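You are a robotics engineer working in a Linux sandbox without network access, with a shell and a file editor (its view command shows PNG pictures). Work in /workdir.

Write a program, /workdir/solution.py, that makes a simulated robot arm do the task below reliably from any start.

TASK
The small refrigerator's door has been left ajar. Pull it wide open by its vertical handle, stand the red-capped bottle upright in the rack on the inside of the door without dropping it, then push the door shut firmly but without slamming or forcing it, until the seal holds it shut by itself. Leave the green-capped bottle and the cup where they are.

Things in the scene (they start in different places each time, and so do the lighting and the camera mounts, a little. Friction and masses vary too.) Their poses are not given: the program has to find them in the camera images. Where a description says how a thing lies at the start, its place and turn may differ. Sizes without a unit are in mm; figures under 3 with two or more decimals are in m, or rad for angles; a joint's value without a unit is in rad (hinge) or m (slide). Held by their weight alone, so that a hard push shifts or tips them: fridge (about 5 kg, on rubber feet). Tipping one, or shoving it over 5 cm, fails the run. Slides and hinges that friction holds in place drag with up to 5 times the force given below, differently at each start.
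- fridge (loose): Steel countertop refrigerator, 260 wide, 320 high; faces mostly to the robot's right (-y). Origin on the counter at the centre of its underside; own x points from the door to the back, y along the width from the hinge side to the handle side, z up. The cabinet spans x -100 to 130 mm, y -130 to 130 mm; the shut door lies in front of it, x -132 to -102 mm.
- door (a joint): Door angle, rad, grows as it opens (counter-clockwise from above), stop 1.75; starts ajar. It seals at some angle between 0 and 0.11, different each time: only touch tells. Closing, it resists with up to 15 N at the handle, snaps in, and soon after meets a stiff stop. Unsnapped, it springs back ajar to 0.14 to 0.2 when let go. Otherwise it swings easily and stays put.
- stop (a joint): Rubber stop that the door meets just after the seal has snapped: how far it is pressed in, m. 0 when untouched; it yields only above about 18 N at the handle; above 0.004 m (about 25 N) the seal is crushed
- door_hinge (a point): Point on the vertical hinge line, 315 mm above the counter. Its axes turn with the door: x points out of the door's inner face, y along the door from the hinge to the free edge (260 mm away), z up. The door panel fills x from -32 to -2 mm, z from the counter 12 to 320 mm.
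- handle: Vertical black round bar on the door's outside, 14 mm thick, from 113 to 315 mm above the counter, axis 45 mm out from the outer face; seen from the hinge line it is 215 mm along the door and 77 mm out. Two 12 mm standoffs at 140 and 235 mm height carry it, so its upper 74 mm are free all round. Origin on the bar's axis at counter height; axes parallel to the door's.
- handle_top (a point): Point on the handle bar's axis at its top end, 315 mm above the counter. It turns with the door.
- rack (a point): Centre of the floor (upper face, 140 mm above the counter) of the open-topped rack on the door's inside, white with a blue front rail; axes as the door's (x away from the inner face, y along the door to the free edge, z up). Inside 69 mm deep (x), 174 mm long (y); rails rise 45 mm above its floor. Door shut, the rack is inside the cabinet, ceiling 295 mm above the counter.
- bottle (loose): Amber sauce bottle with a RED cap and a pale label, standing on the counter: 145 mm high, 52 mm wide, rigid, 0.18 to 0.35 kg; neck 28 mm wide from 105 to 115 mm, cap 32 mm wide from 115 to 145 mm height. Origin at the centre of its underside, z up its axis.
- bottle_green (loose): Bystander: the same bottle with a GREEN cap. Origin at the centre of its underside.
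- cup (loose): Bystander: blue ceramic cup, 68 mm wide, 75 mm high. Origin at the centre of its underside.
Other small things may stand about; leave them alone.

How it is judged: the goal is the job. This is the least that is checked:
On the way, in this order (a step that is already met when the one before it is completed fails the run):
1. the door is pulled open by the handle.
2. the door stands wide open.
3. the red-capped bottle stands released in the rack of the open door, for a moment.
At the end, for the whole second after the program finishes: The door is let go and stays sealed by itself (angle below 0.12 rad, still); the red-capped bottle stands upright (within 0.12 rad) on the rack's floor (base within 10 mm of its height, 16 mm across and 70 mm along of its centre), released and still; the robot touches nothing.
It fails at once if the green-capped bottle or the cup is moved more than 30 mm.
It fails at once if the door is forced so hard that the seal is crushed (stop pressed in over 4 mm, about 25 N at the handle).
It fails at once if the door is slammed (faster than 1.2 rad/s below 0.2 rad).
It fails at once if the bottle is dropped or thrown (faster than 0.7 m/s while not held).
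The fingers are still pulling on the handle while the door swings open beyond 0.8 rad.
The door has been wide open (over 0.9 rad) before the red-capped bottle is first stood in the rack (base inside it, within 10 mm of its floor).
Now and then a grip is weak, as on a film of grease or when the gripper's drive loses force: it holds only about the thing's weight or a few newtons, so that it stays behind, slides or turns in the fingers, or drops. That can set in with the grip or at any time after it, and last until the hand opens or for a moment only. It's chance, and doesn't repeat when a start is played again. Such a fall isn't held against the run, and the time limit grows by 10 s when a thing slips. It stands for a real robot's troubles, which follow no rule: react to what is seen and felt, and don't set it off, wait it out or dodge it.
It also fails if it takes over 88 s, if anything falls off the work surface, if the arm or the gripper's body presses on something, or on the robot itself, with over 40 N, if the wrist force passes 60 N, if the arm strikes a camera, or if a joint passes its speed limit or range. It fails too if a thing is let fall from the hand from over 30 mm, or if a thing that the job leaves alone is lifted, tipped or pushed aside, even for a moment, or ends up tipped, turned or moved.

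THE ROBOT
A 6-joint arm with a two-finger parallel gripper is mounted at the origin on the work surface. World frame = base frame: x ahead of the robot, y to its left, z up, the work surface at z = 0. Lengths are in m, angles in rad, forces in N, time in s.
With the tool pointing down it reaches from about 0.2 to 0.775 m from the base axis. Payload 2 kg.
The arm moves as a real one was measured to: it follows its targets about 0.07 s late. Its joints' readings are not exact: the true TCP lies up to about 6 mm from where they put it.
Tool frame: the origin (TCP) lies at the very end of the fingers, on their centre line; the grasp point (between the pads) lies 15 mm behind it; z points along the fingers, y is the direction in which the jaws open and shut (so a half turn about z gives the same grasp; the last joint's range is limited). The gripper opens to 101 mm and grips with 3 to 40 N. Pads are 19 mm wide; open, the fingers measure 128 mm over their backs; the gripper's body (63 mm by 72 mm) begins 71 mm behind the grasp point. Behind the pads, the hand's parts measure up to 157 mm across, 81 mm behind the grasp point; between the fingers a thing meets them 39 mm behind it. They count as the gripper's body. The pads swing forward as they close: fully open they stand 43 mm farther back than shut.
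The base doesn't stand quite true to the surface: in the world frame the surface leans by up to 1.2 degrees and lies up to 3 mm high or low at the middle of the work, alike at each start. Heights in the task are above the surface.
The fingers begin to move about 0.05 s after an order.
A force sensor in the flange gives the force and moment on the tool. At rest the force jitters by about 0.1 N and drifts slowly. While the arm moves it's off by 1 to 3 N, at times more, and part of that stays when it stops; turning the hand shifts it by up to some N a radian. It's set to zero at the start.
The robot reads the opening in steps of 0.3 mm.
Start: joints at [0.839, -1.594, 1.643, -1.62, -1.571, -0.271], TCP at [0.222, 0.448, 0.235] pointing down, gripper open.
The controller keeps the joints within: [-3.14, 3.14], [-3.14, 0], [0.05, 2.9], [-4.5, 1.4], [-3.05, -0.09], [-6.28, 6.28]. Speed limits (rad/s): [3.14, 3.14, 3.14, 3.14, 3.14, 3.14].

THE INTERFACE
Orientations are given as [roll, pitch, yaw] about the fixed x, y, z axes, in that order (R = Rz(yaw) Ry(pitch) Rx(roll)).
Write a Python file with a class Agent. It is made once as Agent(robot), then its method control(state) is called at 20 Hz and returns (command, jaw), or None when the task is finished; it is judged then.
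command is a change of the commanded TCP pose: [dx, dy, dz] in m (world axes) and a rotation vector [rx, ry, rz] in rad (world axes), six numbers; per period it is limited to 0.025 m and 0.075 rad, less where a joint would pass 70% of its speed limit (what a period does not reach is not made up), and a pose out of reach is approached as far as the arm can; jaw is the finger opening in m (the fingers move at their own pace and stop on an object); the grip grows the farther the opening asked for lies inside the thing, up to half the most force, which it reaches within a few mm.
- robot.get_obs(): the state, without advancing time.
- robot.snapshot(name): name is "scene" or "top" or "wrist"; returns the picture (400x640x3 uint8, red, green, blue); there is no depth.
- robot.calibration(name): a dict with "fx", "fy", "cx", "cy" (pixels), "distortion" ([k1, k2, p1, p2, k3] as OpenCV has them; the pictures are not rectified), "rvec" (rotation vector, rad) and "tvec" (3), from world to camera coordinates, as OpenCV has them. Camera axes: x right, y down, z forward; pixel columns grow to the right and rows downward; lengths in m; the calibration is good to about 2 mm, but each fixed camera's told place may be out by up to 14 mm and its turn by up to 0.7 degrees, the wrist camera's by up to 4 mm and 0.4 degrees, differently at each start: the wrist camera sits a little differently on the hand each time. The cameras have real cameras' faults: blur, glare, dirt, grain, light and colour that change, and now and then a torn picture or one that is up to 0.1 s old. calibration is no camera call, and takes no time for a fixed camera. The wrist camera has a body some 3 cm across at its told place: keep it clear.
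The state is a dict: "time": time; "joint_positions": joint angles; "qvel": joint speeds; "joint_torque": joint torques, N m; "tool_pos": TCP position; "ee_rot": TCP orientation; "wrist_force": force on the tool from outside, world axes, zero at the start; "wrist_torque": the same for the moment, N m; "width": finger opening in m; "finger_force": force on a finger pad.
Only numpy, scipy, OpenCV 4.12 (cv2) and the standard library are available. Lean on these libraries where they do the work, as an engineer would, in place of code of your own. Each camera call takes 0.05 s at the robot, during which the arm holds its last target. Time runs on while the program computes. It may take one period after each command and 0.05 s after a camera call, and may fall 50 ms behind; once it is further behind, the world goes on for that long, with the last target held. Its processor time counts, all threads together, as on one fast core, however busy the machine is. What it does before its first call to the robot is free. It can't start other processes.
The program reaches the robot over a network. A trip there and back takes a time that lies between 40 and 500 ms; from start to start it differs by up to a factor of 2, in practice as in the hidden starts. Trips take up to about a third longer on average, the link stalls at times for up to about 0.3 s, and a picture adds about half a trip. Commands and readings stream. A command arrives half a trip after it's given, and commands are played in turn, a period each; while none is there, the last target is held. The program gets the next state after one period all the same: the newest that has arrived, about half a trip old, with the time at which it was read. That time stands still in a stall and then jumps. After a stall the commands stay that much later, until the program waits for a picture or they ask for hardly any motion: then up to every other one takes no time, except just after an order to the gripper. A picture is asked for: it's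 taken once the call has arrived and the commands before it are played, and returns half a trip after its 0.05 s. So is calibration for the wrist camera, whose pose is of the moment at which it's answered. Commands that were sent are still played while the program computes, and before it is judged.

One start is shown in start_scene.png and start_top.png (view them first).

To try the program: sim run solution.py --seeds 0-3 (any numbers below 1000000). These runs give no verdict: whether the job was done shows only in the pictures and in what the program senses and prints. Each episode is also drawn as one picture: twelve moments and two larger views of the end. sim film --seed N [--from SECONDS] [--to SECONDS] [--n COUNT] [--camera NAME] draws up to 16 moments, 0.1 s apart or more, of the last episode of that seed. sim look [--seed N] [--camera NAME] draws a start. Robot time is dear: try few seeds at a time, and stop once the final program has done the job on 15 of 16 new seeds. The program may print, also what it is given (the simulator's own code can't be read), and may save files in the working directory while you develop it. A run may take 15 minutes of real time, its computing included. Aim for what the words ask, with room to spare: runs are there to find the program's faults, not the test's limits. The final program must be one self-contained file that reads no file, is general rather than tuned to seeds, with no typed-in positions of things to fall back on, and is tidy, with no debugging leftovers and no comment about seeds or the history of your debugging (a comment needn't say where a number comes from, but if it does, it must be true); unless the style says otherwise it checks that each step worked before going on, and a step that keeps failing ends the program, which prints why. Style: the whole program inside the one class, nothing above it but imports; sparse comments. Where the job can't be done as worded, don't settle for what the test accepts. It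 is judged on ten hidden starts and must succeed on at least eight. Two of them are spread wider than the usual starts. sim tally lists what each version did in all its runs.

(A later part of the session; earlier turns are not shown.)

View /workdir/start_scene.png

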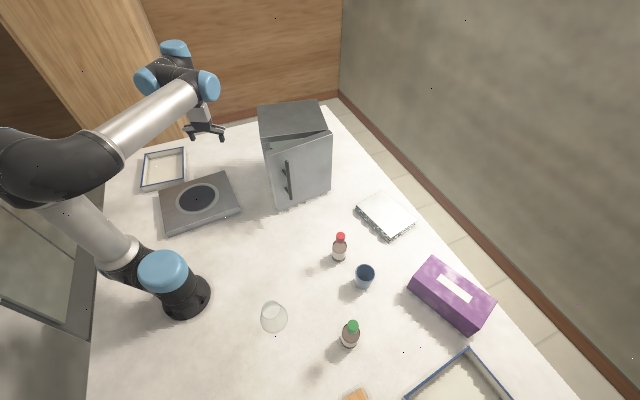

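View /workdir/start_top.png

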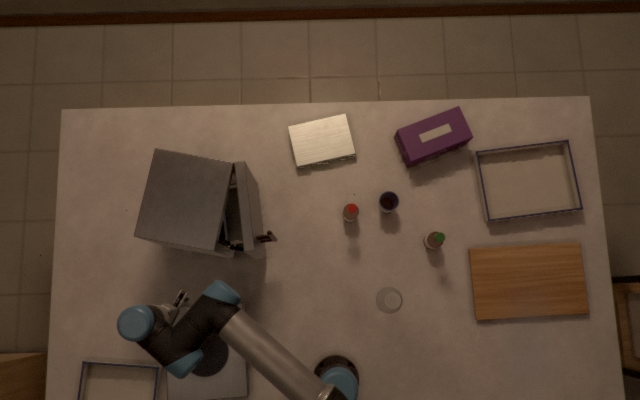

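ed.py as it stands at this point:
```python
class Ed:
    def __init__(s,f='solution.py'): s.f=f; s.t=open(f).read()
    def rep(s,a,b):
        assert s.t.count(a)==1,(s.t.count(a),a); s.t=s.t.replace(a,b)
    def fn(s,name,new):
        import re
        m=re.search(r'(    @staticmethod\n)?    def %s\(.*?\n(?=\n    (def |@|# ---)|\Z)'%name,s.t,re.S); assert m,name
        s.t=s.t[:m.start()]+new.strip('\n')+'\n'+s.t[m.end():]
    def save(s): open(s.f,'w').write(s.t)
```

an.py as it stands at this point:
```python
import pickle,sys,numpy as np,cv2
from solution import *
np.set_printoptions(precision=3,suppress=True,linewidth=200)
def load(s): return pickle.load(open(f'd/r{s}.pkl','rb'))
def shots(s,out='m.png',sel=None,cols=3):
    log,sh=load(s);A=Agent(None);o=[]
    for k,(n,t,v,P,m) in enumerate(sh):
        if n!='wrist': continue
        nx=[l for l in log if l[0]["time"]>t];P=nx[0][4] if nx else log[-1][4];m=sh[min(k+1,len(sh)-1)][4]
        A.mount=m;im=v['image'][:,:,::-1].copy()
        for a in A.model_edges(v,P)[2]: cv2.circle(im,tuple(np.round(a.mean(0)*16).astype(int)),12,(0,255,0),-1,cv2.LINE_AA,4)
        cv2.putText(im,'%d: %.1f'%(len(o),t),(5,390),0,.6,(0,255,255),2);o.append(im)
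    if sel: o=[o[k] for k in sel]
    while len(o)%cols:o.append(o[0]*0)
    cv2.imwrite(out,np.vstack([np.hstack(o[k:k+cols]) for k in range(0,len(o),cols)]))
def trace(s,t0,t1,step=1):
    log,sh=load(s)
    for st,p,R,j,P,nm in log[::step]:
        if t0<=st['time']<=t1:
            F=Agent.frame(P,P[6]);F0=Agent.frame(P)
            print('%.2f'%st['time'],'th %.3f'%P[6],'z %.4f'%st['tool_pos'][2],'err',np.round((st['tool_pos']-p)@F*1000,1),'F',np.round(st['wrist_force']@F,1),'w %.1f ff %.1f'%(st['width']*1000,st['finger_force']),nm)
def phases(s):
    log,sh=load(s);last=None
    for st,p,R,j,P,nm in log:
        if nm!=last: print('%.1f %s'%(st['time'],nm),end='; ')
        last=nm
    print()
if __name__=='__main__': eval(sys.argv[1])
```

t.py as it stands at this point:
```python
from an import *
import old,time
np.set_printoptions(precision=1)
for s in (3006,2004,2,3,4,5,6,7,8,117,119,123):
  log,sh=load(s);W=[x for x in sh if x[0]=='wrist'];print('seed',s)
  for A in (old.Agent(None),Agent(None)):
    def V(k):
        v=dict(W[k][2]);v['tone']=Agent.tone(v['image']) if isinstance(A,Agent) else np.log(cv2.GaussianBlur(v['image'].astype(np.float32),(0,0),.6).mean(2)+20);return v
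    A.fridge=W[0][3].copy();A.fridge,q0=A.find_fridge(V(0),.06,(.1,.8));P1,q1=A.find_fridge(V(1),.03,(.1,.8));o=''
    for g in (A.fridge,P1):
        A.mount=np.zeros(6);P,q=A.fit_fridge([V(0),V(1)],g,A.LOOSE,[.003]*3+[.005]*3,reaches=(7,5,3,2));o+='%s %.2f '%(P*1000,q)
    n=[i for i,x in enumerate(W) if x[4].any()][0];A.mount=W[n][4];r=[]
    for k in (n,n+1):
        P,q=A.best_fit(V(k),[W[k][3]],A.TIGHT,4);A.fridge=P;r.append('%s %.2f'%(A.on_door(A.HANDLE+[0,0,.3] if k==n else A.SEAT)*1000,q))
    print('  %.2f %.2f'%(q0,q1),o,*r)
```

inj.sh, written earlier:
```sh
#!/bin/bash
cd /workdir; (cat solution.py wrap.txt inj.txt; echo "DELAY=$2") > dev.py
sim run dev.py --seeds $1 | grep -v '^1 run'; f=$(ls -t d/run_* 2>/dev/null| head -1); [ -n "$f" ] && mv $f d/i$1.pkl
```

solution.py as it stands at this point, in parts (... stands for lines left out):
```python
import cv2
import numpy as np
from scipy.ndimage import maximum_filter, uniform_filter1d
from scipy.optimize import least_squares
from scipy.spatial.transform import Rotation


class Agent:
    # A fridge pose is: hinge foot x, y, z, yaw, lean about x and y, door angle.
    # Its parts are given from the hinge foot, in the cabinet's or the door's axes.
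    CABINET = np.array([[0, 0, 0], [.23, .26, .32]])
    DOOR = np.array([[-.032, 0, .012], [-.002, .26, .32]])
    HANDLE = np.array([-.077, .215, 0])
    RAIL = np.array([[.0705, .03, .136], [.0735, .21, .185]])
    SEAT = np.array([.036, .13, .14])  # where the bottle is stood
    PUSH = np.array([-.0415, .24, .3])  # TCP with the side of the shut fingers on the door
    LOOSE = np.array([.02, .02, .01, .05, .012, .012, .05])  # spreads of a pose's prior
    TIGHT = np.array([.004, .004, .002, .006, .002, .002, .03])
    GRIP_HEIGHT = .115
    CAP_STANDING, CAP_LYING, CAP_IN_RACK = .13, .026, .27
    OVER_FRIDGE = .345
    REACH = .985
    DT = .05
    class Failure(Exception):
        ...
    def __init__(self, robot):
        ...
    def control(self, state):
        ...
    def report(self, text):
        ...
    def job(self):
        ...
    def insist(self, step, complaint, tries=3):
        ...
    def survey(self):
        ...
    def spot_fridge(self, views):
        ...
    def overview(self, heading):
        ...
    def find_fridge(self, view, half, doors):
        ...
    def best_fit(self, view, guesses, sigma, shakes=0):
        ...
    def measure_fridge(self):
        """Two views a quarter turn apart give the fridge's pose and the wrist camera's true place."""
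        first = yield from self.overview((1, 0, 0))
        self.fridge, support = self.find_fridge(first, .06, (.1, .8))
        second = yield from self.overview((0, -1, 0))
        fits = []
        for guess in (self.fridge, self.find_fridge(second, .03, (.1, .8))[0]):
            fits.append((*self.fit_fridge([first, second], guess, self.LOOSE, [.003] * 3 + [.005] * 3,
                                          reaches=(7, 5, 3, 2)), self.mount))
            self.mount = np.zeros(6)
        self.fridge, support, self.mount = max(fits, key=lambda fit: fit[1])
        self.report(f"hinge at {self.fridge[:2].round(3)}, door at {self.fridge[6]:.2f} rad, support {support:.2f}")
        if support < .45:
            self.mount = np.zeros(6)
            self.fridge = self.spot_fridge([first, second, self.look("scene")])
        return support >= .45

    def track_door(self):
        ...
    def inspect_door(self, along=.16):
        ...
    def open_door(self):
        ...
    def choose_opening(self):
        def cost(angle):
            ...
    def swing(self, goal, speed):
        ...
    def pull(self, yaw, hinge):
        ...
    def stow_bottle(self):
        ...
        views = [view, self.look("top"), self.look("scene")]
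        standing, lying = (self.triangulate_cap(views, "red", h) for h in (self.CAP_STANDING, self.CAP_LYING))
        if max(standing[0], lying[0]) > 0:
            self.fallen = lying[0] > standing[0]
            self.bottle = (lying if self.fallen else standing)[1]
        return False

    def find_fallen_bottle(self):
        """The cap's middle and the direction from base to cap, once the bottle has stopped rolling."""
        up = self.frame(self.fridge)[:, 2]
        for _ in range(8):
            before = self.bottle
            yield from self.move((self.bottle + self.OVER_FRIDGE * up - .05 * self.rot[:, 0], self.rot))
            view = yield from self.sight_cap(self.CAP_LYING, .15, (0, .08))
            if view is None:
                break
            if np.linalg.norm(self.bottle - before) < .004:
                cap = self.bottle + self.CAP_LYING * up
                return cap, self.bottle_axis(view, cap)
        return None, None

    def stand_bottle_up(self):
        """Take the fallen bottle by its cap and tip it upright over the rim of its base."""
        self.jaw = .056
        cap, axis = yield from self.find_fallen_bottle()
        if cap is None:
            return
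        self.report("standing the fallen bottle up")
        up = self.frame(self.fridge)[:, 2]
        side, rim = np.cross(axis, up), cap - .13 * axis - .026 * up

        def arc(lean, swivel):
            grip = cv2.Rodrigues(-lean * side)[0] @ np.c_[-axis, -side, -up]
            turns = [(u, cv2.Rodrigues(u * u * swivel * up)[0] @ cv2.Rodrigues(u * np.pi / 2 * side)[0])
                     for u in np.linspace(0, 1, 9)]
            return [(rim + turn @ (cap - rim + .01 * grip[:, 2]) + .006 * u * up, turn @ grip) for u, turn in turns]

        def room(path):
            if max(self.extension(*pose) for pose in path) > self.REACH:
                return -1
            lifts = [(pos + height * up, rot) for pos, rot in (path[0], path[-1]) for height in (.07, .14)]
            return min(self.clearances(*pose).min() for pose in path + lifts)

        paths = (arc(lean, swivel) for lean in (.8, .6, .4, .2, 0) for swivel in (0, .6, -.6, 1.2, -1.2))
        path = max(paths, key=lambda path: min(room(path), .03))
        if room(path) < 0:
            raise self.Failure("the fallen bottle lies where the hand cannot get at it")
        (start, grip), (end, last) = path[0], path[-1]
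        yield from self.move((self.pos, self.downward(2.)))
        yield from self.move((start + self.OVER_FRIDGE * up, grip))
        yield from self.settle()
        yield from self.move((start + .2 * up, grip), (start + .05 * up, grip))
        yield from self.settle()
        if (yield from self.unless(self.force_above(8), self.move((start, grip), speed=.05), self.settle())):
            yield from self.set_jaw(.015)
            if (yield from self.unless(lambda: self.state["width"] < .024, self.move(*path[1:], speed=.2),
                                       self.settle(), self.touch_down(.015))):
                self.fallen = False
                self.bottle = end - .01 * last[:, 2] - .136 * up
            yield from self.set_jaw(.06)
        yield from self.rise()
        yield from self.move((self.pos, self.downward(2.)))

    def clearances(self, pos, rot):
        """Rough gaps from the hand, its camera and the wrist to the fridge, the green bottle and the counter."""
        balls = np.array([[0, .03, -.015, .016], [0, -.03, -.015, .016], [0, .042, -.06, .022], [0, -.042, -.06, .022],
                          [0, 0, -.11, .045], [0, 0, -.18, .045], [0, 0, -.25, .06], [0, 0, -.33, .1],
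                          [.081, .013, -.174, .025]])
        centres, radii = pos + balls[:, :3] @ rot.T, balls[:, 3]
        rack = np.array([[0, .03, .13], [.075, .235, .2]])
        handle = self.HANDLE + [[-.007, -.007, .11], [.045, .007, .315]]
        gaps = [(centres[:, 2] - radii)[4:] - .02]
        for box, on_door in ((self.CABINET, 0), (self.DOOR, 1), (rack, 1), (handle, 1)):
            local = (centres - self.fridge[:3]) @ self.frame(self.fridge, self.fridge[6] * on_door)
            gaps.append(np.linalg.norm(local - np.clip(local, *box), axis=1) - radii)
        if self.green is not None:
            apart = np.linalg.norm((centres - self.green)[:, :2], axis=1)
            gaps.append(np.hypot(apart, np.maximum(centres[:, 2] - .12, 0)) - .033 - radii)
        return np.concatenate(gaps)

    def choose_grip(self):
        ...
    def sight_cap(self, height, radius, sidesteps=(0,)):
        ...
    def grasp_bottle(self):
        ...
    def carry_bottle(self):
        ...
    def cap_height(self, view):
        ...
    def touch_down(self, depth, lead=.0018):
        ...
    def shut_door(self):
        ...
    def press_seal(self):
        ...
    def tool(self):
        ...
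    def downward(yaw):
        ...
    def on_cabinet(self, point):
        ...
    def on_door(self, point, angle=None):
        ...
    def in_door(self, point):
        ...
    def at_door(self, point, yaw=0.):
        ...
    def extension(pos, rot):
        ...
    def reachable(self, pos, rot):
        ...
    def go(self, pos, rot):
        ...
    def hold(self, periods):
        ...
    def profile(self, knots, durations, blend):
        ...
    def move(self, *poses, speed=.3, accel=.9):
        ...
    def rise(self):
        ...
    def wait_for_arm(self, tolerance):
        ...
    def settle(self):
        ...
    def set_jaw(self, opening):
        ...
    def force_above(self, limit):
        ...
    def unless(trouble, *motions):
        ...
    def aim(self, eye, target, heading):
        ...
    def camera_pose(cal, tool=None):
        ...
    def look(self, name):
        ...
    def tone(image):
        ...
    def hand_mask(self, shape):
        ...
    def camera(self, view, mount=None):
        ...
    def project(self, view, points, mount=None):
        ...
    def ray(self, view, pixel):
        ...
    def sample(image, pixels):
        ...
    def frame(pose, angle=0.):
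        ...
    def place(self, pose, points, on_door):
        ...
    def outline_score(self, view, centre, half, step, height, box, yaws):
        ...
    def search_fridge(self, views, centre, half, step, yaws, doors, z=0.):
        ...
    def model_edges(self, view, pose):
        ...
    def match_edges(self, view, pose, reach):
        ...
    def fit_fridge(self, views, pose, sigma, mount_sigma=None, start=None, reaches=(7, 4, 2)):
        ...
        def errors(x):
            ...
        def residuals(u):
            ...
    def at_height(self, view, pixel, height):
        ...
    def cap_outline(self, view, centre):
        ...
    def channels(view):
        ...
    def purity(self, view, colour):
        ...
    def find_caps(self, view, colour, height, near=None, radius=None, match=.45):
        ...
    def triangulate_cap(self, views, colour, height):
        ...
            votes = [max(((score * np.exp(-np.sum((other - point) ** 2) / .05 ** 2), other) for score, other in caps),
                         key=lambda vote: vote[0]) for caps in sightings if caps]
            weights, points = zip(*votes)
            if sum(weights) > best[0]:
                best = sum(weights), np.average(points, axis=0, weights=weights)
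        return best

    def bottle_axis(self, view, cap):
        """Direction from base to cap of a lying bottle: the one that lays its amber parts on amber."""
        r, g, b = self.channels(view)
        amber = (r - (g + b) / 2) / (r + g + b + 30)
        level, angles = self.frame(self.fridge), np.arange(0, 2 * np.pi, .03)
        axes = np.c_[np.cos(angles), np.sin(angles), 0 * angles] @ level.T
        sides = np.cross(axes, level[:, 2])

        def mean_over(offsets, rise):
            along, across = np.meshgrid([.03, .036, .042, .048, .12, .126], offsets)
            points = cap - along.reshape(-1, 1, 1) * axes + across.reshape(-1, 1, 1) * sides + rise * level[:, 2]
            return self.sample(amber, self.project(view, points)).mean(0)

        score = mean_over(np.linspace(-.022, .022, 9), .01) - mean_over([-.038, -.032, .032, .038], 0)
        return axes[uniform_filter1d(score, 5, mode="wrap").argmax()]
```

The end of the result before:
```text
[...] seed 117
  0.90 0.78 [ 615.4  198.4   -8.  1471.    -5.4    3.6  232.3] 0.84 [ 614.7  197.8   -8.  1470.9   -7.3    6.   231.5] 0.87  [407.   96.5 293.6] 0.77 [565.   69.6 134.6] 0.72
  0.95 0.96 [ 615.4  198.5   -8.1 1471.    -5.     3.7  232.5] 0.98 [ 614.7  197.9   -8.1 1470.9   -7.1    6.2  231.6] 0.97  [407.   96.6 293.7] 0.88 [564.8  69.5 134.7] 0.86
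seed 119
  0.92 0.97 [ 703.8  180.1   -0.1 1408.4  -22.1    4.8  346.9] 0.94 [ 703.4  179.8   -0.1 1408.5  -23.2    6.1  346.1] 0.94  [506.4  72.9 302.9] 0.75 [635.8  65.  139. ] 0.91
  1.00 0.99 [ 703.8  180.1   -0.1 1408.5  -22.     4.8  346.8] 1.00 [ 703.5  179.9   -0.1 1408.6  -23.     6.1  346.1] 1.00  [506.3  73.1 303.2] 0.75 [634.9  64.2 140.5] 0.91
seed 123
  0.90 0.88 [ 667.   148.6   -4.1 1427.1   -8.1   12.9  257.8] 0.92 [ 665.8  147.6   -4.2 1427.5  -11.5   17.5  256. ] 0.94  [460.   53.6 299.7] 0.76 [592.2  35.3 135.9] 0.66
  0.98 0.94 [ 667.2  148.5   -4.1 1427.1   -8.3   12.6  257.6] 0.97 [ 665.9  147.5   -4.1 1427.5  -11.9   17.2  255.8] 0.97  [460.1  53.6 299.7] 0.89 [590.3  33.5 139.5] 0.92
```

```bash
cd /workdir; python3 - <<'E'
from ed import *
e=Ed()
e.rep("""            fits.append((*self.fit_fridge([first, second], guess, self.LOOSE, [.003] * 3 + [.005] * 3,
                                          reaches=(7, 5, 3, 2)), self.mount))
""","""            level = guess * [1, 1, 1, 1, 0, 0, 1]
            fit = self.fit_fridge([first, second], level, self.LOOSE, [.003] * 3 + [.005] * 3,
                                  start=np.r_[guess, self.mount], reaches=(7, 5, 3, 2))
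            fits.append((*fit, self.mount))
""")
e.rep("[.02, .02, .01, .05, .012, .012, .05]","[.02, .02, .01, .05, .005, .005, .05]")
e.save()
E
cat > t.py <<'E'
from an import *
np.set_printoptions(precision=1)
for s in (3006,2004,2,3,4,5,6,7,8,117,119,123,9,10):
    log,sh=load(s);W=[x for x in sh if x[0]=='wrist'];A=Agent(None)
    def V(k):
        v=dict(W[k][2]);v['tone']=Agent.tone(v['image']);return v
    A.fridge=W[0][3].copy();A.fridge,q0=A.find_fridge(V(0),.06,(.1,.8));P1,q1=A.find_fridge(V(1),.03,(.1,.8));o=''
    for g in (A.fridge,P1):
        A.mount=np.zeros(6);P,q=A.fit_fridge([V(0),V(1)],g*[1,1,1,1,0,0,1],A.LOOSE,[.003]*3+[.005]*3,start=np.r_[g,A.mount],reaches=(7,5,3,2));o+='%s %.2f '%(P*1000,q)
    print(s,'  %.2f %.2f'%(q0,q1),o,A.mount*1000)
E
python3 t.py
```

```text
3006   0.73 0.75 [ 623.6  352.8   -8.6 1463.1   -1.6   -1.1  285.8] 0.75 [ 623.6  352.8   -8.7 1463.    -1.6   -1.   285.8] 0.75  [0.6 0.2 0.1 2.1 1.5 0.6]
2004   0.86 1.00 [ 632.1  246.8   -8.2 1547.1   -3.9    0.2  302.1] 0.94 [ 632.1  246.8   -8.2 1547.    -3.9    0.1  302.2] 0.94  [-0.8  1.5 -0.1  1.   0.1  0.7]
2   0.98 0.84 [ 682.5  168.1   -4.  1395.    -7.7   -1.8  242.7] 0.94 [ 682.5  168.1   -4.2 1394.8   -7.6   -1.7  242.8] 0.94  [ 1.8 -0.   0.4  6.2  3.   2.3]
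3   0.85 0.85 [ 590.5  333.6   -7.8 1526.3   -3.5    2.8  268. ] 0.85 [ 590.5  333.6   -7.8 1526.4   -3.5    2.8  268. ] 0.85  [-0.5 -0.1 -0.1  0.5  2.1  0.4]
4   1.00 0.97 [ 696.9  222.8   -7.1 1401.4   -5.6   -0.3  304.7] 0.99 [ 696.9  222.8   -7.  1401.4   -5.6   -0.3  304.7] 0.99  [-0.7  0.4 -0.1  2.5  1.   1.2]
5   0.93 0.94 [ 659.5  232.7   -7.2 1449.9   -3.5    1.7  230.6] 0.92 [ 659.5  232.7   -7.2 1449.8   -3.7    1.7  230.5] 0.92  [-2.5 -1.4 -0.4  3.1 -0.7  0.9]
6   0.93 0.92 [ 628.   232.5   -3.5 1477.6   -2.4    2.3  277.5] 0.94 [ 628.   232.5   -3.6 1477.5   -2.4    2.3  277.5] 0.94  [ 0.2 -1.2  0.1  1.8  2.1  0.5]
7   0.88 0.98 [ 590.1  277.6   -6.2 1439.7   -4.1    1.5  259.5] 1.00 [ 590.   277.6   -6.1 1439.6   -4.1    1.6  259.5] 1.00  [0.5 0.2 0.1 1.7 2.8 0.8]
8   0.98 0.96 [ 633.9  359.3   -5.4 1576.7   -1.9   -1.2  311.5] 0.95 [ 633.9  359.3   -5.5 1576.6   -1.9   -1.2  311.6] 0.95  [ 0.9 -0.   0.2  2.8  1.5  0.8]
117   0.95 0.92 [ 616.2  199.5   -8.4 1470.8   -1.3    0.7  233.8] 0.95 [ 616.2  199.5   -8.7 1470.6   -1.3    0.8  234.1] 0.93  [-1.5 -1.  -0.2  3.2 -0.9  0.7]
119   1.00 0.98 [ 705.3  184.9   -2.3 1409.2   -5.6    0.4  350.7] 1.00 [ 705.2  184.9   -2.3 1409.2   -5.5    0.5  350.7] 1.00  [ 2.9 -1.4  0.6  3.8  5.7  1.4]
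123   0.98 0.93 [ 669.8  150.5   -4.2 1426.1   -1.6    2.8  261.4] 0.95 [ 669.8  150.5   -4.4 1426.    -1.6    2.8  261.5] 0.95  [ 0.1 -0.4  0.1  2.1  1.5  0.4]
9   0.84 0.84 [ 662.8  312.1   -5.3 1584.    -2.    -1.4  312.9] 0.84 [ 662.8  312.1   -5.4 1583.8   -2.1   -1.4  312.9] 0.85  [-0.3 -1.3 -0.   4.3 -1.   1.1]
10   1.00 0.93 [ 640.   304.8   -8.9 1415.    -0.8   -0.3  257.8] 0.96 [ 640.   304.8   -8.9 1415.    -0.7   -0.3  257.9] 0.96  [ 1.7  1.9  0.3 -1.1  1.7  0. ]
```

```bash
cd /workdir; sed -i 's/\[.02, .02, .01, .05, .005, .005, .05\]/[.02, .02, .01, .05, .012, .012, .05]/' solution.py; python3 t.py
```

```text
3006   0.73 0.77 [ 624.1  351.8   -7.8 1462.9   -5.2   -3.3  285.5] 0.72 [ 624.1  351.8   -7.9 1462.8   -5.    -3.2  285.6] 0.72  [0.6 0.  0.1 1.8 1.4 0.5]
2004   0.95 1.00 [ 631.8  244.    -6.8 1547.7  -13.7    1.8  298.9] 0.98 [ 631.8  244.    -6.7 1547.7  -13.8    1.7  298.9] 0.98  [-0.7  1.3 -0.1  0.4 -0.4  0.4]
2   1.00 0.87 [ 683.   164.    -1.7 1394.7  -22.7   -3.7  241.4] 0.96 [ 682.9  164.    -1.7 1394.6  -22.8   -3.4  241.4] 0.96  [ 2.  -0.8  0.3  4.7  2.8  1.5]
3   0.94 0.85 [ 587.6  330.7   -6.6 1527.1  -13.4   12.1  262.7] 0.91 [ 587.6  330.7   -6.6 1527.1  -13.4   12.3  262.6] 0.91  [-0.3 -0.1 -0.   0.4  1.6  0.2]
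4   1.00 0.94 [ 696.5  219.7   -5.4 1401.2  -16.7    0.7  302.7] 0.98 [ 696.5  219.6   -5.3 1401.1  -16.9    0.7  302.6] 0.98  [-0.6 -0.  -0.1  1.7  0.7  0.7]
5   0.93 0.92 [ 658.3  230.5   -6.3 1450.3  -11.4    6.2  228.4] 0.92 [ 658.2  230.5   -6.3 1449.9  -11.2    6.1  228.6] 0.92  [-2.2 -1.5 -0.4  2.7 -1.4  0.7]
6   0.95 0.96 [ 626.7  230.7   -2.9 1478.4   -8.9    7.4  274.2] 0.98 [ 626.6  230.7   -2.9 1478.4   -9.     7.7  274.1] 0.98  [ 0.4 -1.2  0.1  1.8  1.5  0.4]
7   1.00 1.00 [ 589.1  275.1   -4.9 1439.9  -12.9    4.4  257.5] 1.00 [ 589.   275.    -4.8 1439.8  -13.1    4.4  257.4] 1.00  [0.7 0.2 0.1 1.5 2.3 0.6]
8   0.98 1.00 [ 634.9  357.8   -4.3 1577.    -6.9   -4.4  310.4] 1.00 [ 634.8  357.8   -4.4 1576.8   -6.7   -4.2  310.5] 1.00  [0.8 0.  0.2 2.7 1.7 0.7]
117   0.95 0.96 [ 615.5  198.7   -8.2 1470.9   -4.2    3.1  232.8] 0.98 [ 615.5  198.6   -8.3 1470.8   -4.4    3.4  232.7] 0.98  [-1.4 -1.  -0.2  3.3 -1.   0.6]
119   1.00 0.99 [ 704.4  181.8   -0.8 1408.9  -16.3    3.1  348.1] 1.00 [ 704.3  181.8   -0.8 1408.9  -16.3    3.5  347.9] 1.00  [ 3.1 -1.9  0.6  2.7  5.4  0.9]
123   0.98 0.94 [ 667.6  148.9   -4.1 1426.9   -7.    10.9  258.3] 0.97 [ 667.5  148.9   -4.3 1426.9   -7.    11.2  258.2] 0.97  [ 0.2 -0.3  0.1  2.3  1.1  0.4]
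9   0.84 0.74 [ 663.6  310.7   -4.3 1583.7   -7.    -4.5  311.9] 0.76 [ 663.6  310.5   -4.3 1583.6   -7.3   -4.4  311.9] 0.76  [-0.3 -1.5 -0.   3.9 -1.   0.8]
10   1.00 0.93 [ 640.   304.4   -8.7 1414.8   -2.2   -0.6  257.9] 0.96 [ 640.   304.4   -8.7 1414.8   -2.    -0.7  257.9] 0.96  [ 1.8  1.8  0.3 -1.2  1.7 -0.1]
```

```bash
cd /workdir; ./inj.sh 11 1.0; ./inj.sh 12 1.5; ./inj.sh 13 0.75
```

```text
seed 11: ran (69.47 s, 1.34 s of it while the program computed)
  peaks (forces smoothed over 0.04 s; joint_speed as a share of its limit): {'wrist_N': 41.25, 'joint_speed': 0.47}
  printed:
      4.8 s  hinge at [0.555 0.369], door at 0.35 rad, support 1.00
     15.0 s  door at 1.41 rad
     22.5 s  the bottle slipped out
     28.8 s  standing the fallen bottle up
     42.8 s  standing the fallen bottle up
     57.0 s  standing the fallen bottle up
     68.0 s  gave up: the bottle does not get into the rack
seed 11 drawn, picture: /workdir/pics/film_43_11.png
seed 12: stopped at 34.51 s: the arm or the gripper's body pressed on something with over 40 N (34.51 s, 1.94 s of it while the program computed)
  peaks (forces smoothed over 0.04 s; joint_speed as a share of its limit): {'wrist_N': 47.38, 'joint_speed': 0.7}
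  printed:
      5.4 s  hinge at [0.56  0.374], door at 0.23 rad, support 0.90
     15.8 s  door at 1.40 rad
     22.7 s  the bottle slipped out
     27.8 s  standing the fallen bottle up
seed 12 drawn, picture: /workdir/pics/film_44_12.png
seed 13: ran (51.68 s, 1.3 s of it while the program computed)
  peaks (forces smoothed over 0.04 s; joint_speed as a share of its limit): {'wrist_N': 10.52, 'joint_speed': 0.49}
  printed:
      5.2 s  hinge at [0.69  0.194], door at 0.25 rad, support 0.96
     15.7 s  door at 1.39 rad
     21.3 s  the bottle slipped out
     37.6 s  bottle in the rack, cap +0 mm across from the middle
     50.1 s  snap felt, door at 0.082 rad, support 0.92
     50.1 s  done
seed 13 drawn, picture: /workdir/pics/film_45_13.png
```

```bash
cd /workdir; cp d/i11.pkl d/r11.pkl; python3 an.py "shots(11,sel=[7,8,9,10,11,12])"; python3 an.py "trace(11,31,38,4)" | cut -c1-140;  sim film --seed 12 --from 26 --to 34.5 --n 12 --camera scene
```

View /workdir/m.png

View /workdir/pics/film_44_12.png

```text
31.14 th 1.409 z 0.3625 err [ 1.1 -1.2 -2.3] F [-3.  -6.2 -1.1] w 56.1 ff 0.0 insist/stow_bottle/stand_bottle_up/move/go
31.35 th 1.409 z 0.3651 err [ 9.8 -1.8 -2. ] F [-2.4 -6.7 -1.4] w 56.1 ff 0.0 insist/stow_bottle/stand_bottle_up/move/go
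31.55 th 1.409 z 0.3672 err [ 8.3 -1.4 -1.1] F [-1.2 -8.7 -2.9] w 56.1 ff 0.0 insist/stow_bottle/stand_bottle_up/move/go
31.75 th 1.409 z 0.3683 err [ 0.7 -0.3 -0.2] F [-1.6 -8.2 -2.3] w 56.1 ff 0.0 insist/stow_bottle/stand_bottle_up/settle/wait_for_arm/hold
31.95 th 1.409 z 0.3685 err [ 5.7 -0.5 11.4] F [-1.7 -7.5 -2.3] w 56.1 ff 0.0 insist/stow_bottle/stand_bottle_up/move/go
32.14 th 1.409 z 0.3550 err [19.7 -1.7 40.1] F [-1.  -7.1 -1.1] w 56.1 ff 0.0 insist/stow_bottle/stand_bottle_up/move/go
32.35 th 1.409 z 0.3093 err [23.4 -2.  48. ] F [-1.5 -7.  -2.7] w 56.1 ff 0.0 insist/stow_bottle/stand_bottle_up/move/go
32.55 th 1.409 z 0.2553 err [14.1 -1.2 49.9] F [-1.4 -7.7 -3.6] w 56.1 ff 0.0 insist/stow_bottle/stand_bottle_up/move/go
32.75 th 1.409 z 0.1988 err [ 1.7 -0.1 52.7] F [-1.5 -7.6 -3. ] w 56.1 ff 0.0 insist/stow_bottle/stand_bottle_up/move/go
32.95 th 1.409 z 0.1393 err [-0.1  0.  45.7] F [-2.  -7.2 -3.1] w 56.1 ff 0.0 insist/stow_bottle/stand_bottle_up/move/go
33.15 th 1.409 z 0.0898 err [ 0.2  0.  16.2] F [-1.5 -7.6 -3.2] w 56.1 ff 0.0 insist/stow_bottle/stand_bottle_up/move/go
33.35 th 1.409 z 0.0734 err [ 0.2  0.  -0.2] F [-1.7 -7.2 -3.3] w 56.1 ff 0.0 insist/stow_bottle/stand_bottle_up/settle/wait_for_arm/hold
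33.55 th 1.409 z 0.0724 err [-0.2  0.   8.8] F [-1.8 -7.4 -2.2] w 56.1 ff 0.0 insist/stow_bottle/stand_bottle_up/unless
33.75 th 1.409 z 0.0624 err [0.  0.  8.9] F [-1.4 -7.3 -2.9] w 56.1 ff 0.0 insist/stow_bottle/stand_bottle_up/unless
33.95 th 1.409 z 0.0525 err [-0.   0.   8.9] F [-1.9 -7.3 -2. ] w 56.1 ff 0.0 insist/stow_bottle/stand_bottle_up/unless
34.15 th 1.409 z 0.0492 err [ -0.7   1.7 -15.8] F [ 2.2 -2.3 30.5] w 56.1 ff 14.6 insist/stow_bottle/stand_bottle_up/rise/move/go
34.35 th 1.409 z 0.0697 err [  0.3   0.  -48.9] F [-1.7 -7.3 -3.6] w 56.1 ff 0.0 insist/stow_bottle/stand_bottle_up/rise/move/go
34.56 th 1.409 z 0.1277 err [ -0.1   0.  -50.8] F [-1.9 -8.5 -2.8] w 56.1 ff 0.0 insist/stow_bottle/stand_bottle_up/rise/move/go
34.73 th 1.409 z 0.1779 err [ -0.1  -0.  -60.7] F [-1.8 -8.7 -4. ] w 56.1 ff 0.0 insist/stow_bottle/stand_bottle_up/rise/move/go
34.95 th 1.409 z 0.2244 err [-21.9   1.9 -74.3] F [-1.6 -7.7 -2.8] w 56.1 ff 0.0 insist/stow_bottle/stand_bottle_up/rise/move/go
35.15 th 1.409 z 0.2574 err [-49.2   4.3 -83.4] F [-2.8 -8.  -2.9] w 56.1 ff 0.0 insist/stow_bottle/stand_bottle_up/rise/move/go
35.34 th 1.409 z 0.3131 err [-27.1   2.3 -36.5] F [-1.8 -6.5 -3.9] w 56.1 ff 0.0 insist/stow_bottle/stand_bottle_up/move/go
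35.55 th 1.409 z 0.3468 err [-13.4   1.1  -2.8] F [-0.7 -8.3 -2.5] w 56.1 ff 0.0 insist/stow_bottle/stand_bottle_up/move/go
35.75 th 1.409 z 0.3495 err [-19.9   1.5  -0.2] F [-2.7 -7.3 -2.7] w 56.1 ff 0.0 insist/stow_bottle/stand_bottle_up/move/go
35.94 th 1.409 z 0.3493 err [-11.2   0.8  -0.3] F [-3.  -6.7 -2.3] w 56.1 ff 0.0 insist/stow_bottle/stand_bottle_up/move/go
36.15 th 1.409 z 0.3495 err [ 6.2 -0.5 -0. ] F [-3.1 -5.3 -3.3] w 56.1 ff 0.0 insist/stow_bottle/stand_bottle_up/move/go
36.35 th 1.409 z 0.3495 err [23.1 -2.   0.1] F [-4.  -5.4 -1.7] w 56.1 ff 0.0 insist/stow_bottle/stand_bottle_up/move/go
36.55 th 1.409 z 0.3495 err [14.3 -1.2  0.1] F [-3.  -5.  -1.6] w 56.1 ff 0.0 insist/stow_bottle/stand_bottle_up/move/go
36.75 th 1.409 z 0.3489 err [-0.1  0.2 -0.6] F [-4.3 -3.4 -1.1] w 56.1 ff 0.0 insist/stow_bottle/stand_bottle_up/move/go
36.94 th 1.409 z 0.3494 err [-0.1  0.1 -0.1] F [-2.5 -2.2 -0.9] w 56.1 ff 0.0 insist/stow_bottle/stand_bottle_up/move/go
37.02 th 1.409 z 0.3495 err [-0.1  0.1  0. ] F [-2.7 -2.1 -0.9] w 56.1 ff 0.0 insist/stow_bottle/stand_bottle_up/move/go
37.34 th 1.409 z 0.3497 err [-4.6 12.  -0.5] F [-1.6 -1.4  0.3] w 56.1 ff 0.0 insist/stow_bottle/inspect_door/move/go
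37.55 th 1.409 z 0.3497 err [-21.8  54.8  -3. ] F [-2.3 -0.4  0.2] w 56.1 ff 0.0 insist/stow_bottle/inspect_door/move/go
37.75 th 1.409 z 0.3502 err [-35.4  88.5  -5.3] F [-2.1  0.9 -0.1] w 56.1 ff 0.0 insist/stow_bottle/inspect_door/move/go
37.94 th 1.409 z 0.3524 err [-38.5  95.8  -5.6] F [-3.1 -0.7 -0.1] w 56.1 ff 0.0 insist/stow_bottle/inspect_door/move/go
picture: /workdir/pics/part_2_12.png
```

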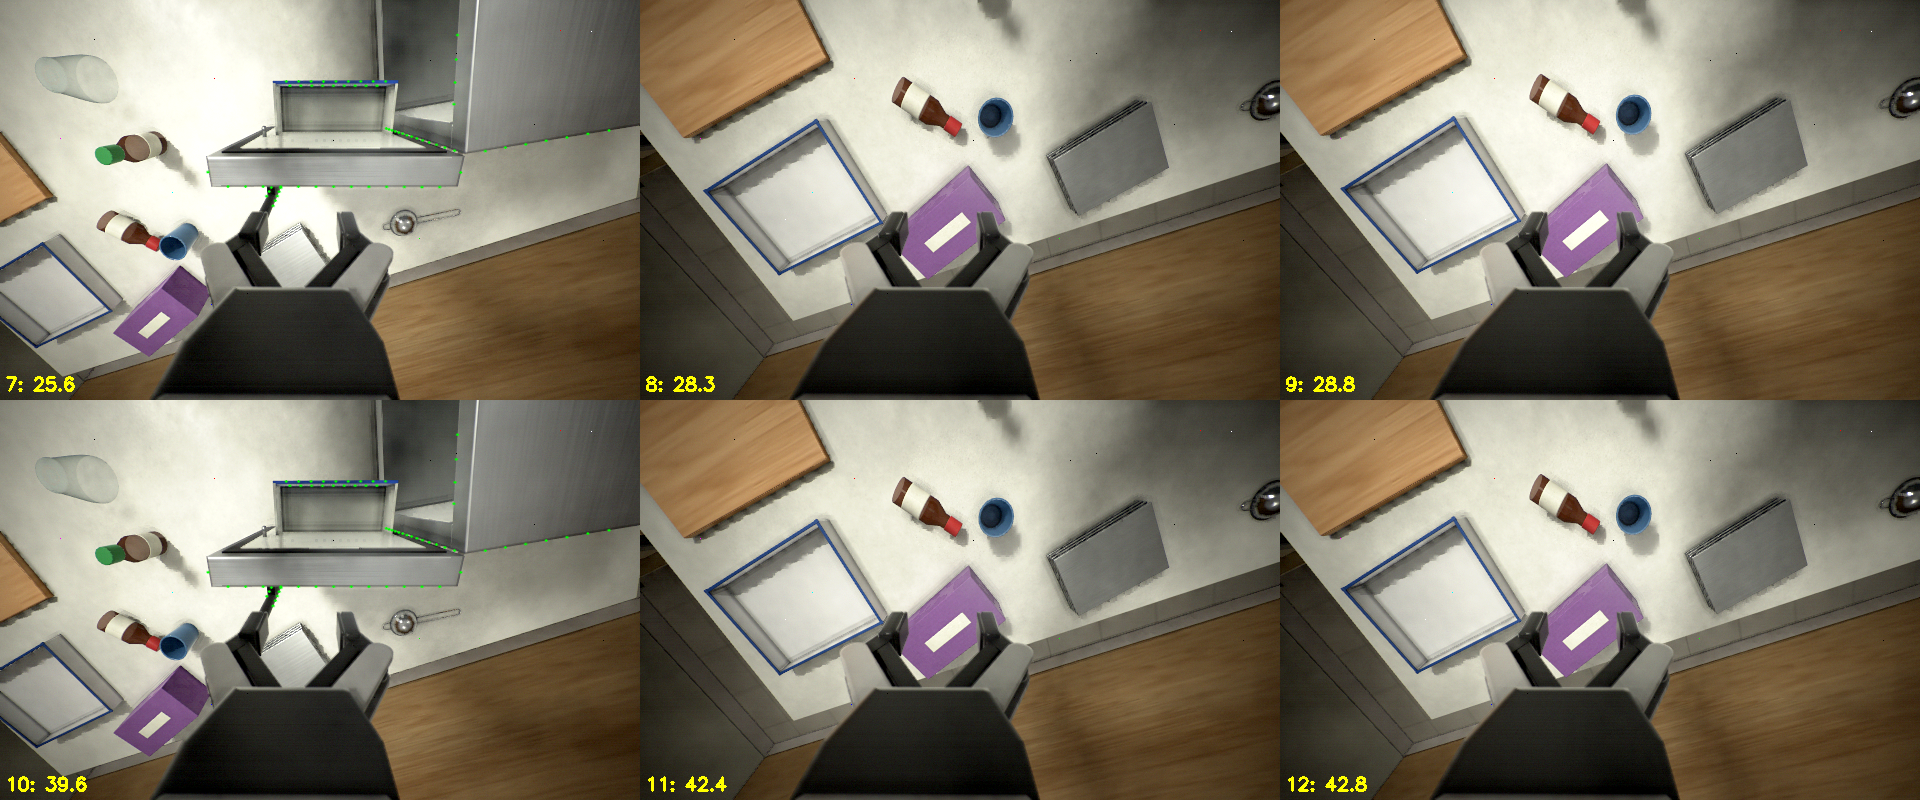

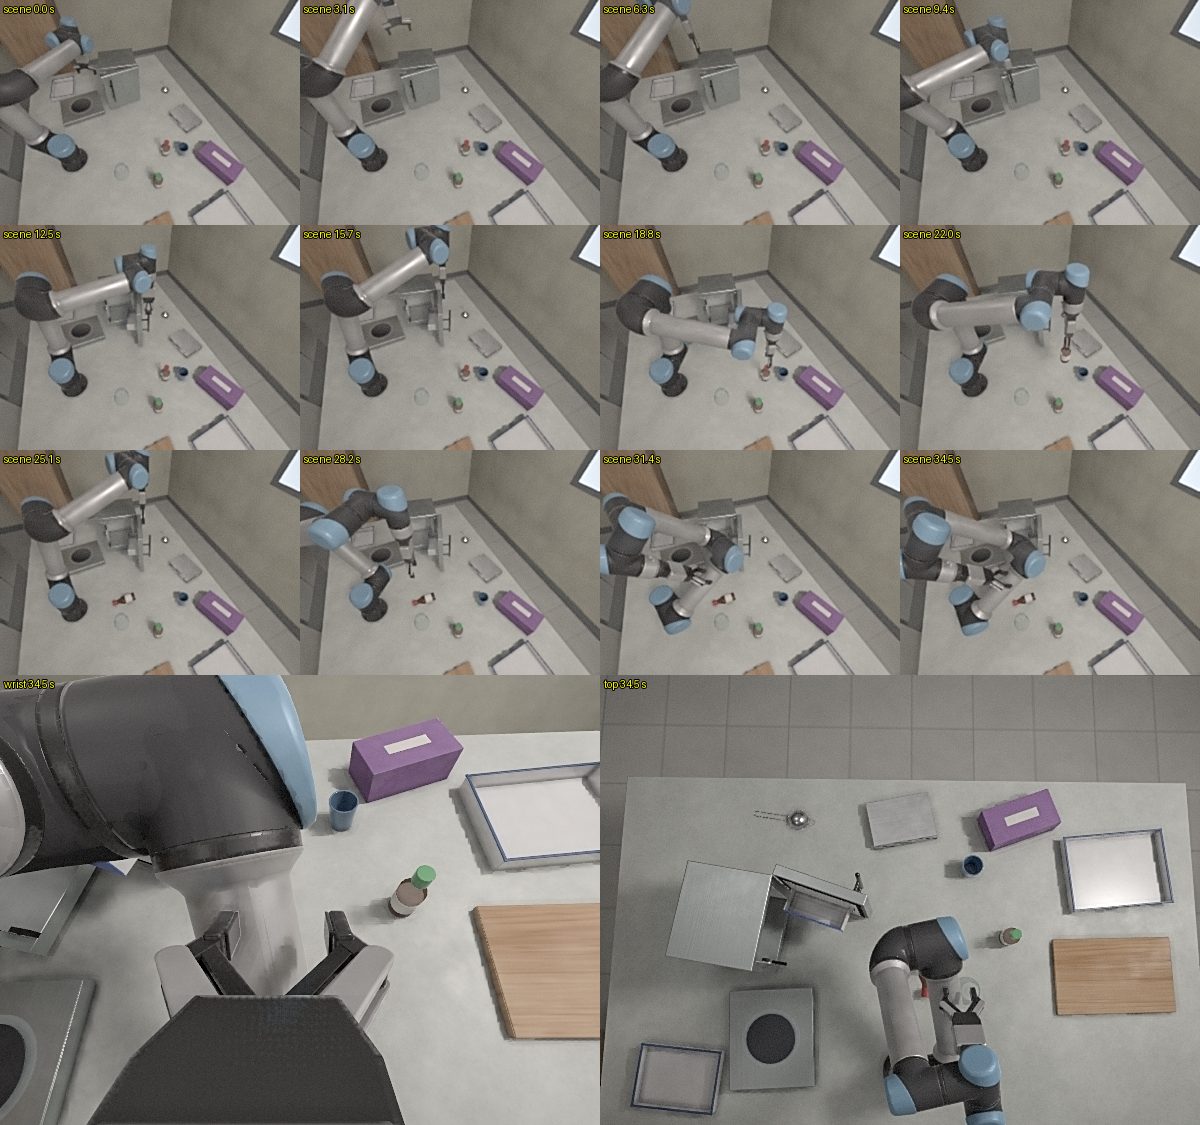

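```bash
cd /workdir; python3 - <<'E'
from ed import *
e=Ed()
e.fn('find_fallen_bottle','''
    def watch_fallen_bottle(self):
        """A wrist picture from above the fallen bottle, once it has stopped rolling."""
        up = self.frame(self.fridge)[:, 2]
        for _ in range(8):
            before = self.bottle
            if np.hypot(*before[:2]) < .2:
                raise self.Failure("the fallen bottle lies too near the robot")
            outward = np.r_[before[:2], 0] / np.hypot(*before[:2])
            yield from self.move((before + self.OVER_FRIDGE * up + .05 * outward, self.rot))
            view = yield from self.sight_cap(self.CAP_LYING, .15, (0, .08))
            if view is None or np.linalg.norm(self.bottle - before) < .004:
                return view
        return None

    def plan_righting(self, view):
        """The roomiest way to hold the fallen bottle's cap and tip it upright over the rim of its base."""
        up = self.frame(self.fridge)[:, 2]
        cap = self.bottle + self.CAP_LYING * up
        axis, clutter = self.bottle_axis(view, cap), self.blue_things(view)
        side, rim = np.cross(axis, up), cap - .13 * axis - .026 * up
        options = []
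        for lean, swivel, flip in product((.5, .35, .65, .8), (0, .6, -.6, 1.2, -1.2), (1, -1)):
            grip = cv2.Rodrigues(-lean * side)[0] @ np.c_[flip * axis, flip * side, -up]
            turns = [(u, cv2.Rodrigues(u * u * swivel * up)[0] @ cv2.Rodrigues(u * np.pi / 2 * side)[0])
                     for u in np.linspace(0, 1, 9)]
            path = [(rim + turn @ (cap - rim + .01 * grip[:, 2]) + .006 * u * up, turn @ grip) for u, turn in turns]
            if all(self.extension(pos, rot) < self.REACH and np.hypot(*(pos - .333 * rot[:, 2])[:2]) > .25
                   for pos, rot in path):
                lifts = [(pos + height * up, rot) for pos, rot in (path[0], path[-1]) for height in (.07, .14)]
                options.append((min(self.clearances(*pose, clutter).min() for pose in path + lifts), path))
        room, path = max(options, key=lambda option: min(option[0], .025), default=(-1, None))
        if room < 0:
            raise self.Failure("the fallen bottle lies where the hand cannot get at it")
        return path
''')
e.fn('stand_bottle_up','''
    def stand_bottle_up(self):
        self.jaw = .048
        view = yield from self.watch_fallen_bottle()
        if view is None:
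            return
        path, up = self.plan_righting(view), self.frame(self.fridge)[:, 2]
        (start, grip), (end, last) = path[0], path[-1]
        self.report("standing the fallen bottle up")
        yield from self.move((self.pos, self.downward(2.)))
        yield from self.move((start + self.OVER_FRIDGE * up, grip))
        yield from self.settle()
        yield from self.move((start + .2 * up, grip), (start + .085 * up, grip))
        yield from self.settle()
        yield from self.touch_down(.084, lead=.004)
        if np.linalg.norm(self.pos - start) < .008:
            yield from self.set_jaw(.015)
            if (yield from self.unless(lambda: self.state["width"] < .024, self.move(*path[1:], speed=.2),
                                       self.settle(), self.touch_down(.015))):
                self.fallen = False
                self.bottle = end - .01 * last[:, 2] - .136 * up
            yield from self.set_jaw(.06)
        yield from self.rise()
        yield from self.move((self.pos, self.downward(2.)))
''')
e.rep("import cv2\n","from itertools import product\n\nimport cv2\n")
e.rep('''def clearances(self, pos, rot):
        """Rough gaps from the hand, its camera and the wrist to the fridge, the green bottle and the counter."""''','''def clearances(self, pos, rot, clutter=()):
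        """Rough gaps from the hand, its camera and the wrist to the counter and the things on it."""''')
e.rep("        gaps = [(centres[:, 2] - radii)[4:] - .02]\n","""        gaps = [(centres[:, 2] - radii)[4:] - .05]
        if len(clutter):
            apart = cdist(centres[:, :2], clutter[:, :2]).min(1)
            gaps.append(np.hypot(apart, np.maximum(centres[:, 2] - .085, 0)) - radii)
""")
e.rep("from scipy.spatial.transform","from scipy.spatial.distance import cdist\nfrom scipy.spatial.transform")
e.rep("    def bottle_axis(self",'''    def blue_things(self, view):
        """Points of the cup and of other bluish things on the counter."""
        r, g, b = self.channels(view)
        blue = np.uint8(b - np.minimum(r, g) > .12 * (r + g + b + 30)) * view["free"]
        rows, cols = np.nonzero(cv2.morphologyEx(blue, cv2.MORPH_OPEN, np.ones((5, 5), np.uint8))[::4, ::4])
        return np.array([self.at_height(view, (4 * u, 4 * v), .06) for u, v in zip(cols, rows)])

    def bottle_axis(self''')
e.save()
E
./inj.sh 12 1.5; ./inj.sh 11 1.0; ./inj.sh 14 1.3
```

```text
seed 12: ran (29.01 s, 1.64 s of it while the program computed)
  peaks (forces smoothed over 0.04 s; joint_speed as a share of its limit): {'wrist_N': 4.7, 'joint_speed': 0.47}
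  printed:
      5.2 s  hinge at [0.561 0.374], door at 0.23 rad, support 0.87
     15.7 s  door at 1.41 rad
     22.6 s  the bottle slipped out
     27.6 s  gave up: the fallen bottle lies where the hand cannot get at it
seed 12 drawn, picture: /workdir/pics/film_46_12.png
seed 11: ran (73.72 s, 1.37 s of it while the program computed)
  peaks (forces smoothed over 0.04 s; joint_speed as a share of its limit): {'wrist_N': 8.41, 'joint_speed': 0.63}
  printed:
      5.1 s  hinge at [0.555 0.369], door at 0.35 rad, support 1.00
     15.5 s  door at 1.41 rad
     22.9 s  the bottle slipped out
     29.1 s  standing the fallen bottle up
     59.5 s  bottle in the rack, cap -1 mm across from the middle
     72.2 s  snap felt, door at 0.083 rad, support 0.98
     72.2 s  done
seed 11 drawn, picture: /workdir/pics/film_47_11.png
seed 14: stopped at 65.00 s: the arm or the gripper's body pressed on something with over 40 N (65.0 s, 1.88 s of it while the program computed)
  peaks (forces smoothed over 0.04 s; joint_speed as a share of its limit): {'wrist_N': 46.27, 'joint_speed': 0.7}
  printed:
      5.4 s  hinge at [0.612 0.371], door at 0.28 rad, support 0.88
     16.6 s  door at 1.41 rad
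     23.5 s  the bottle slipped out
     30.0 s  standing the fallen bottle up
seed 14 drawn, picture: /workdir/pics/film_48_14.png
```

View /workdir/pics/film_48_14.png

```bash
cd /workdir; sed -i "s/if r is None or st\['time'\] > 86 and len(s.log) % 20 == 0:/if r is None or (getattr(s,'fallen',0) and len(s.log) % 40 == 0):/" wrap.txt; sim film --seed 14 --from 28 --to 44 --n 16 --camera scene
```

View /workdir/pics/part_3_14.png

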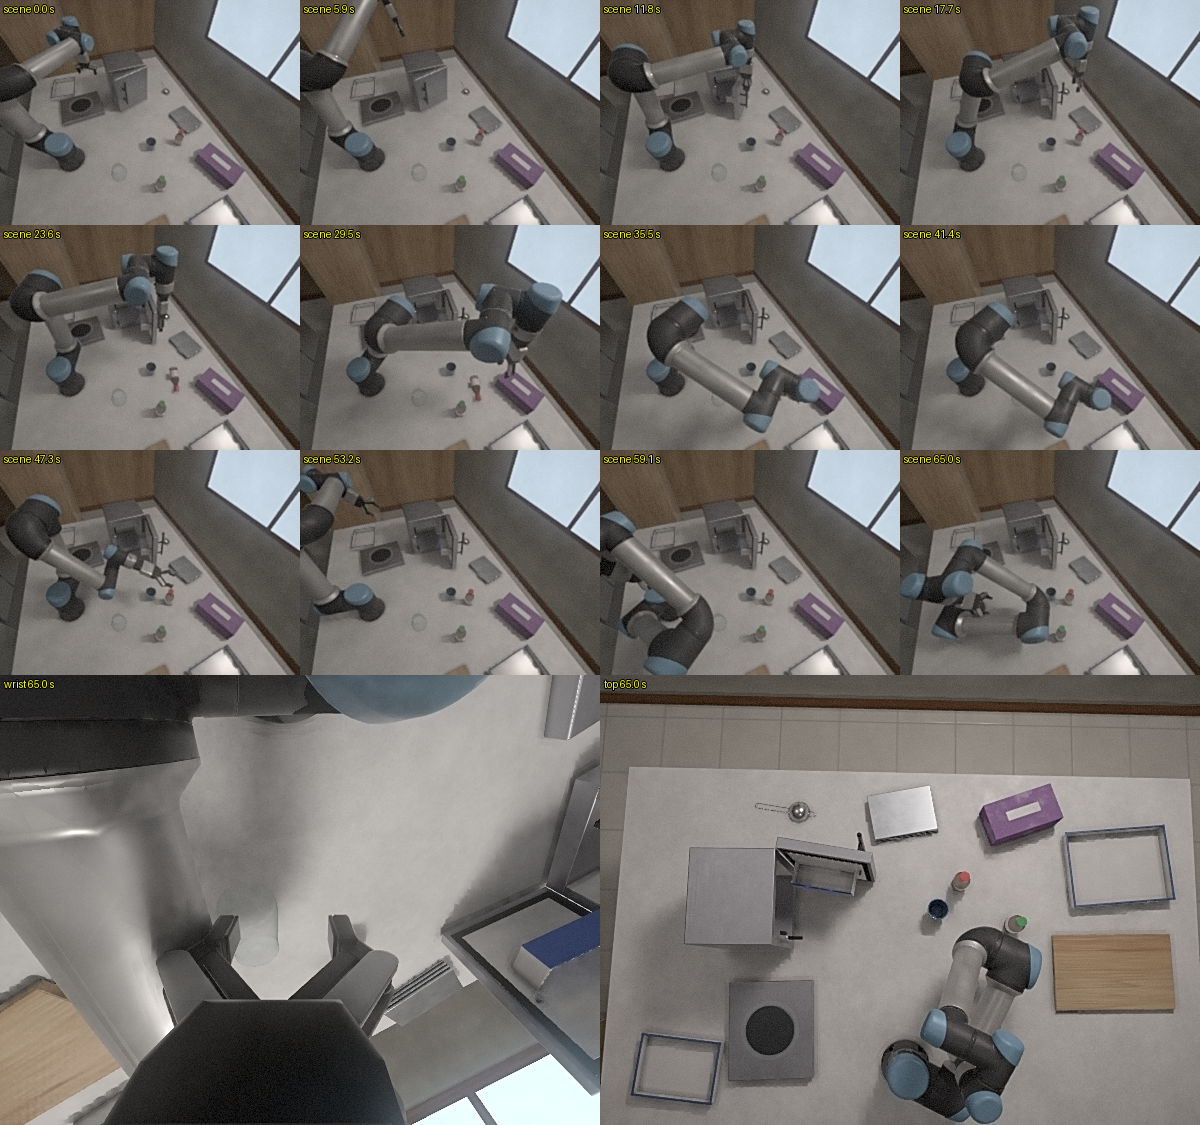

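```text
picture: /workdir/pics/part_3_14.png
```

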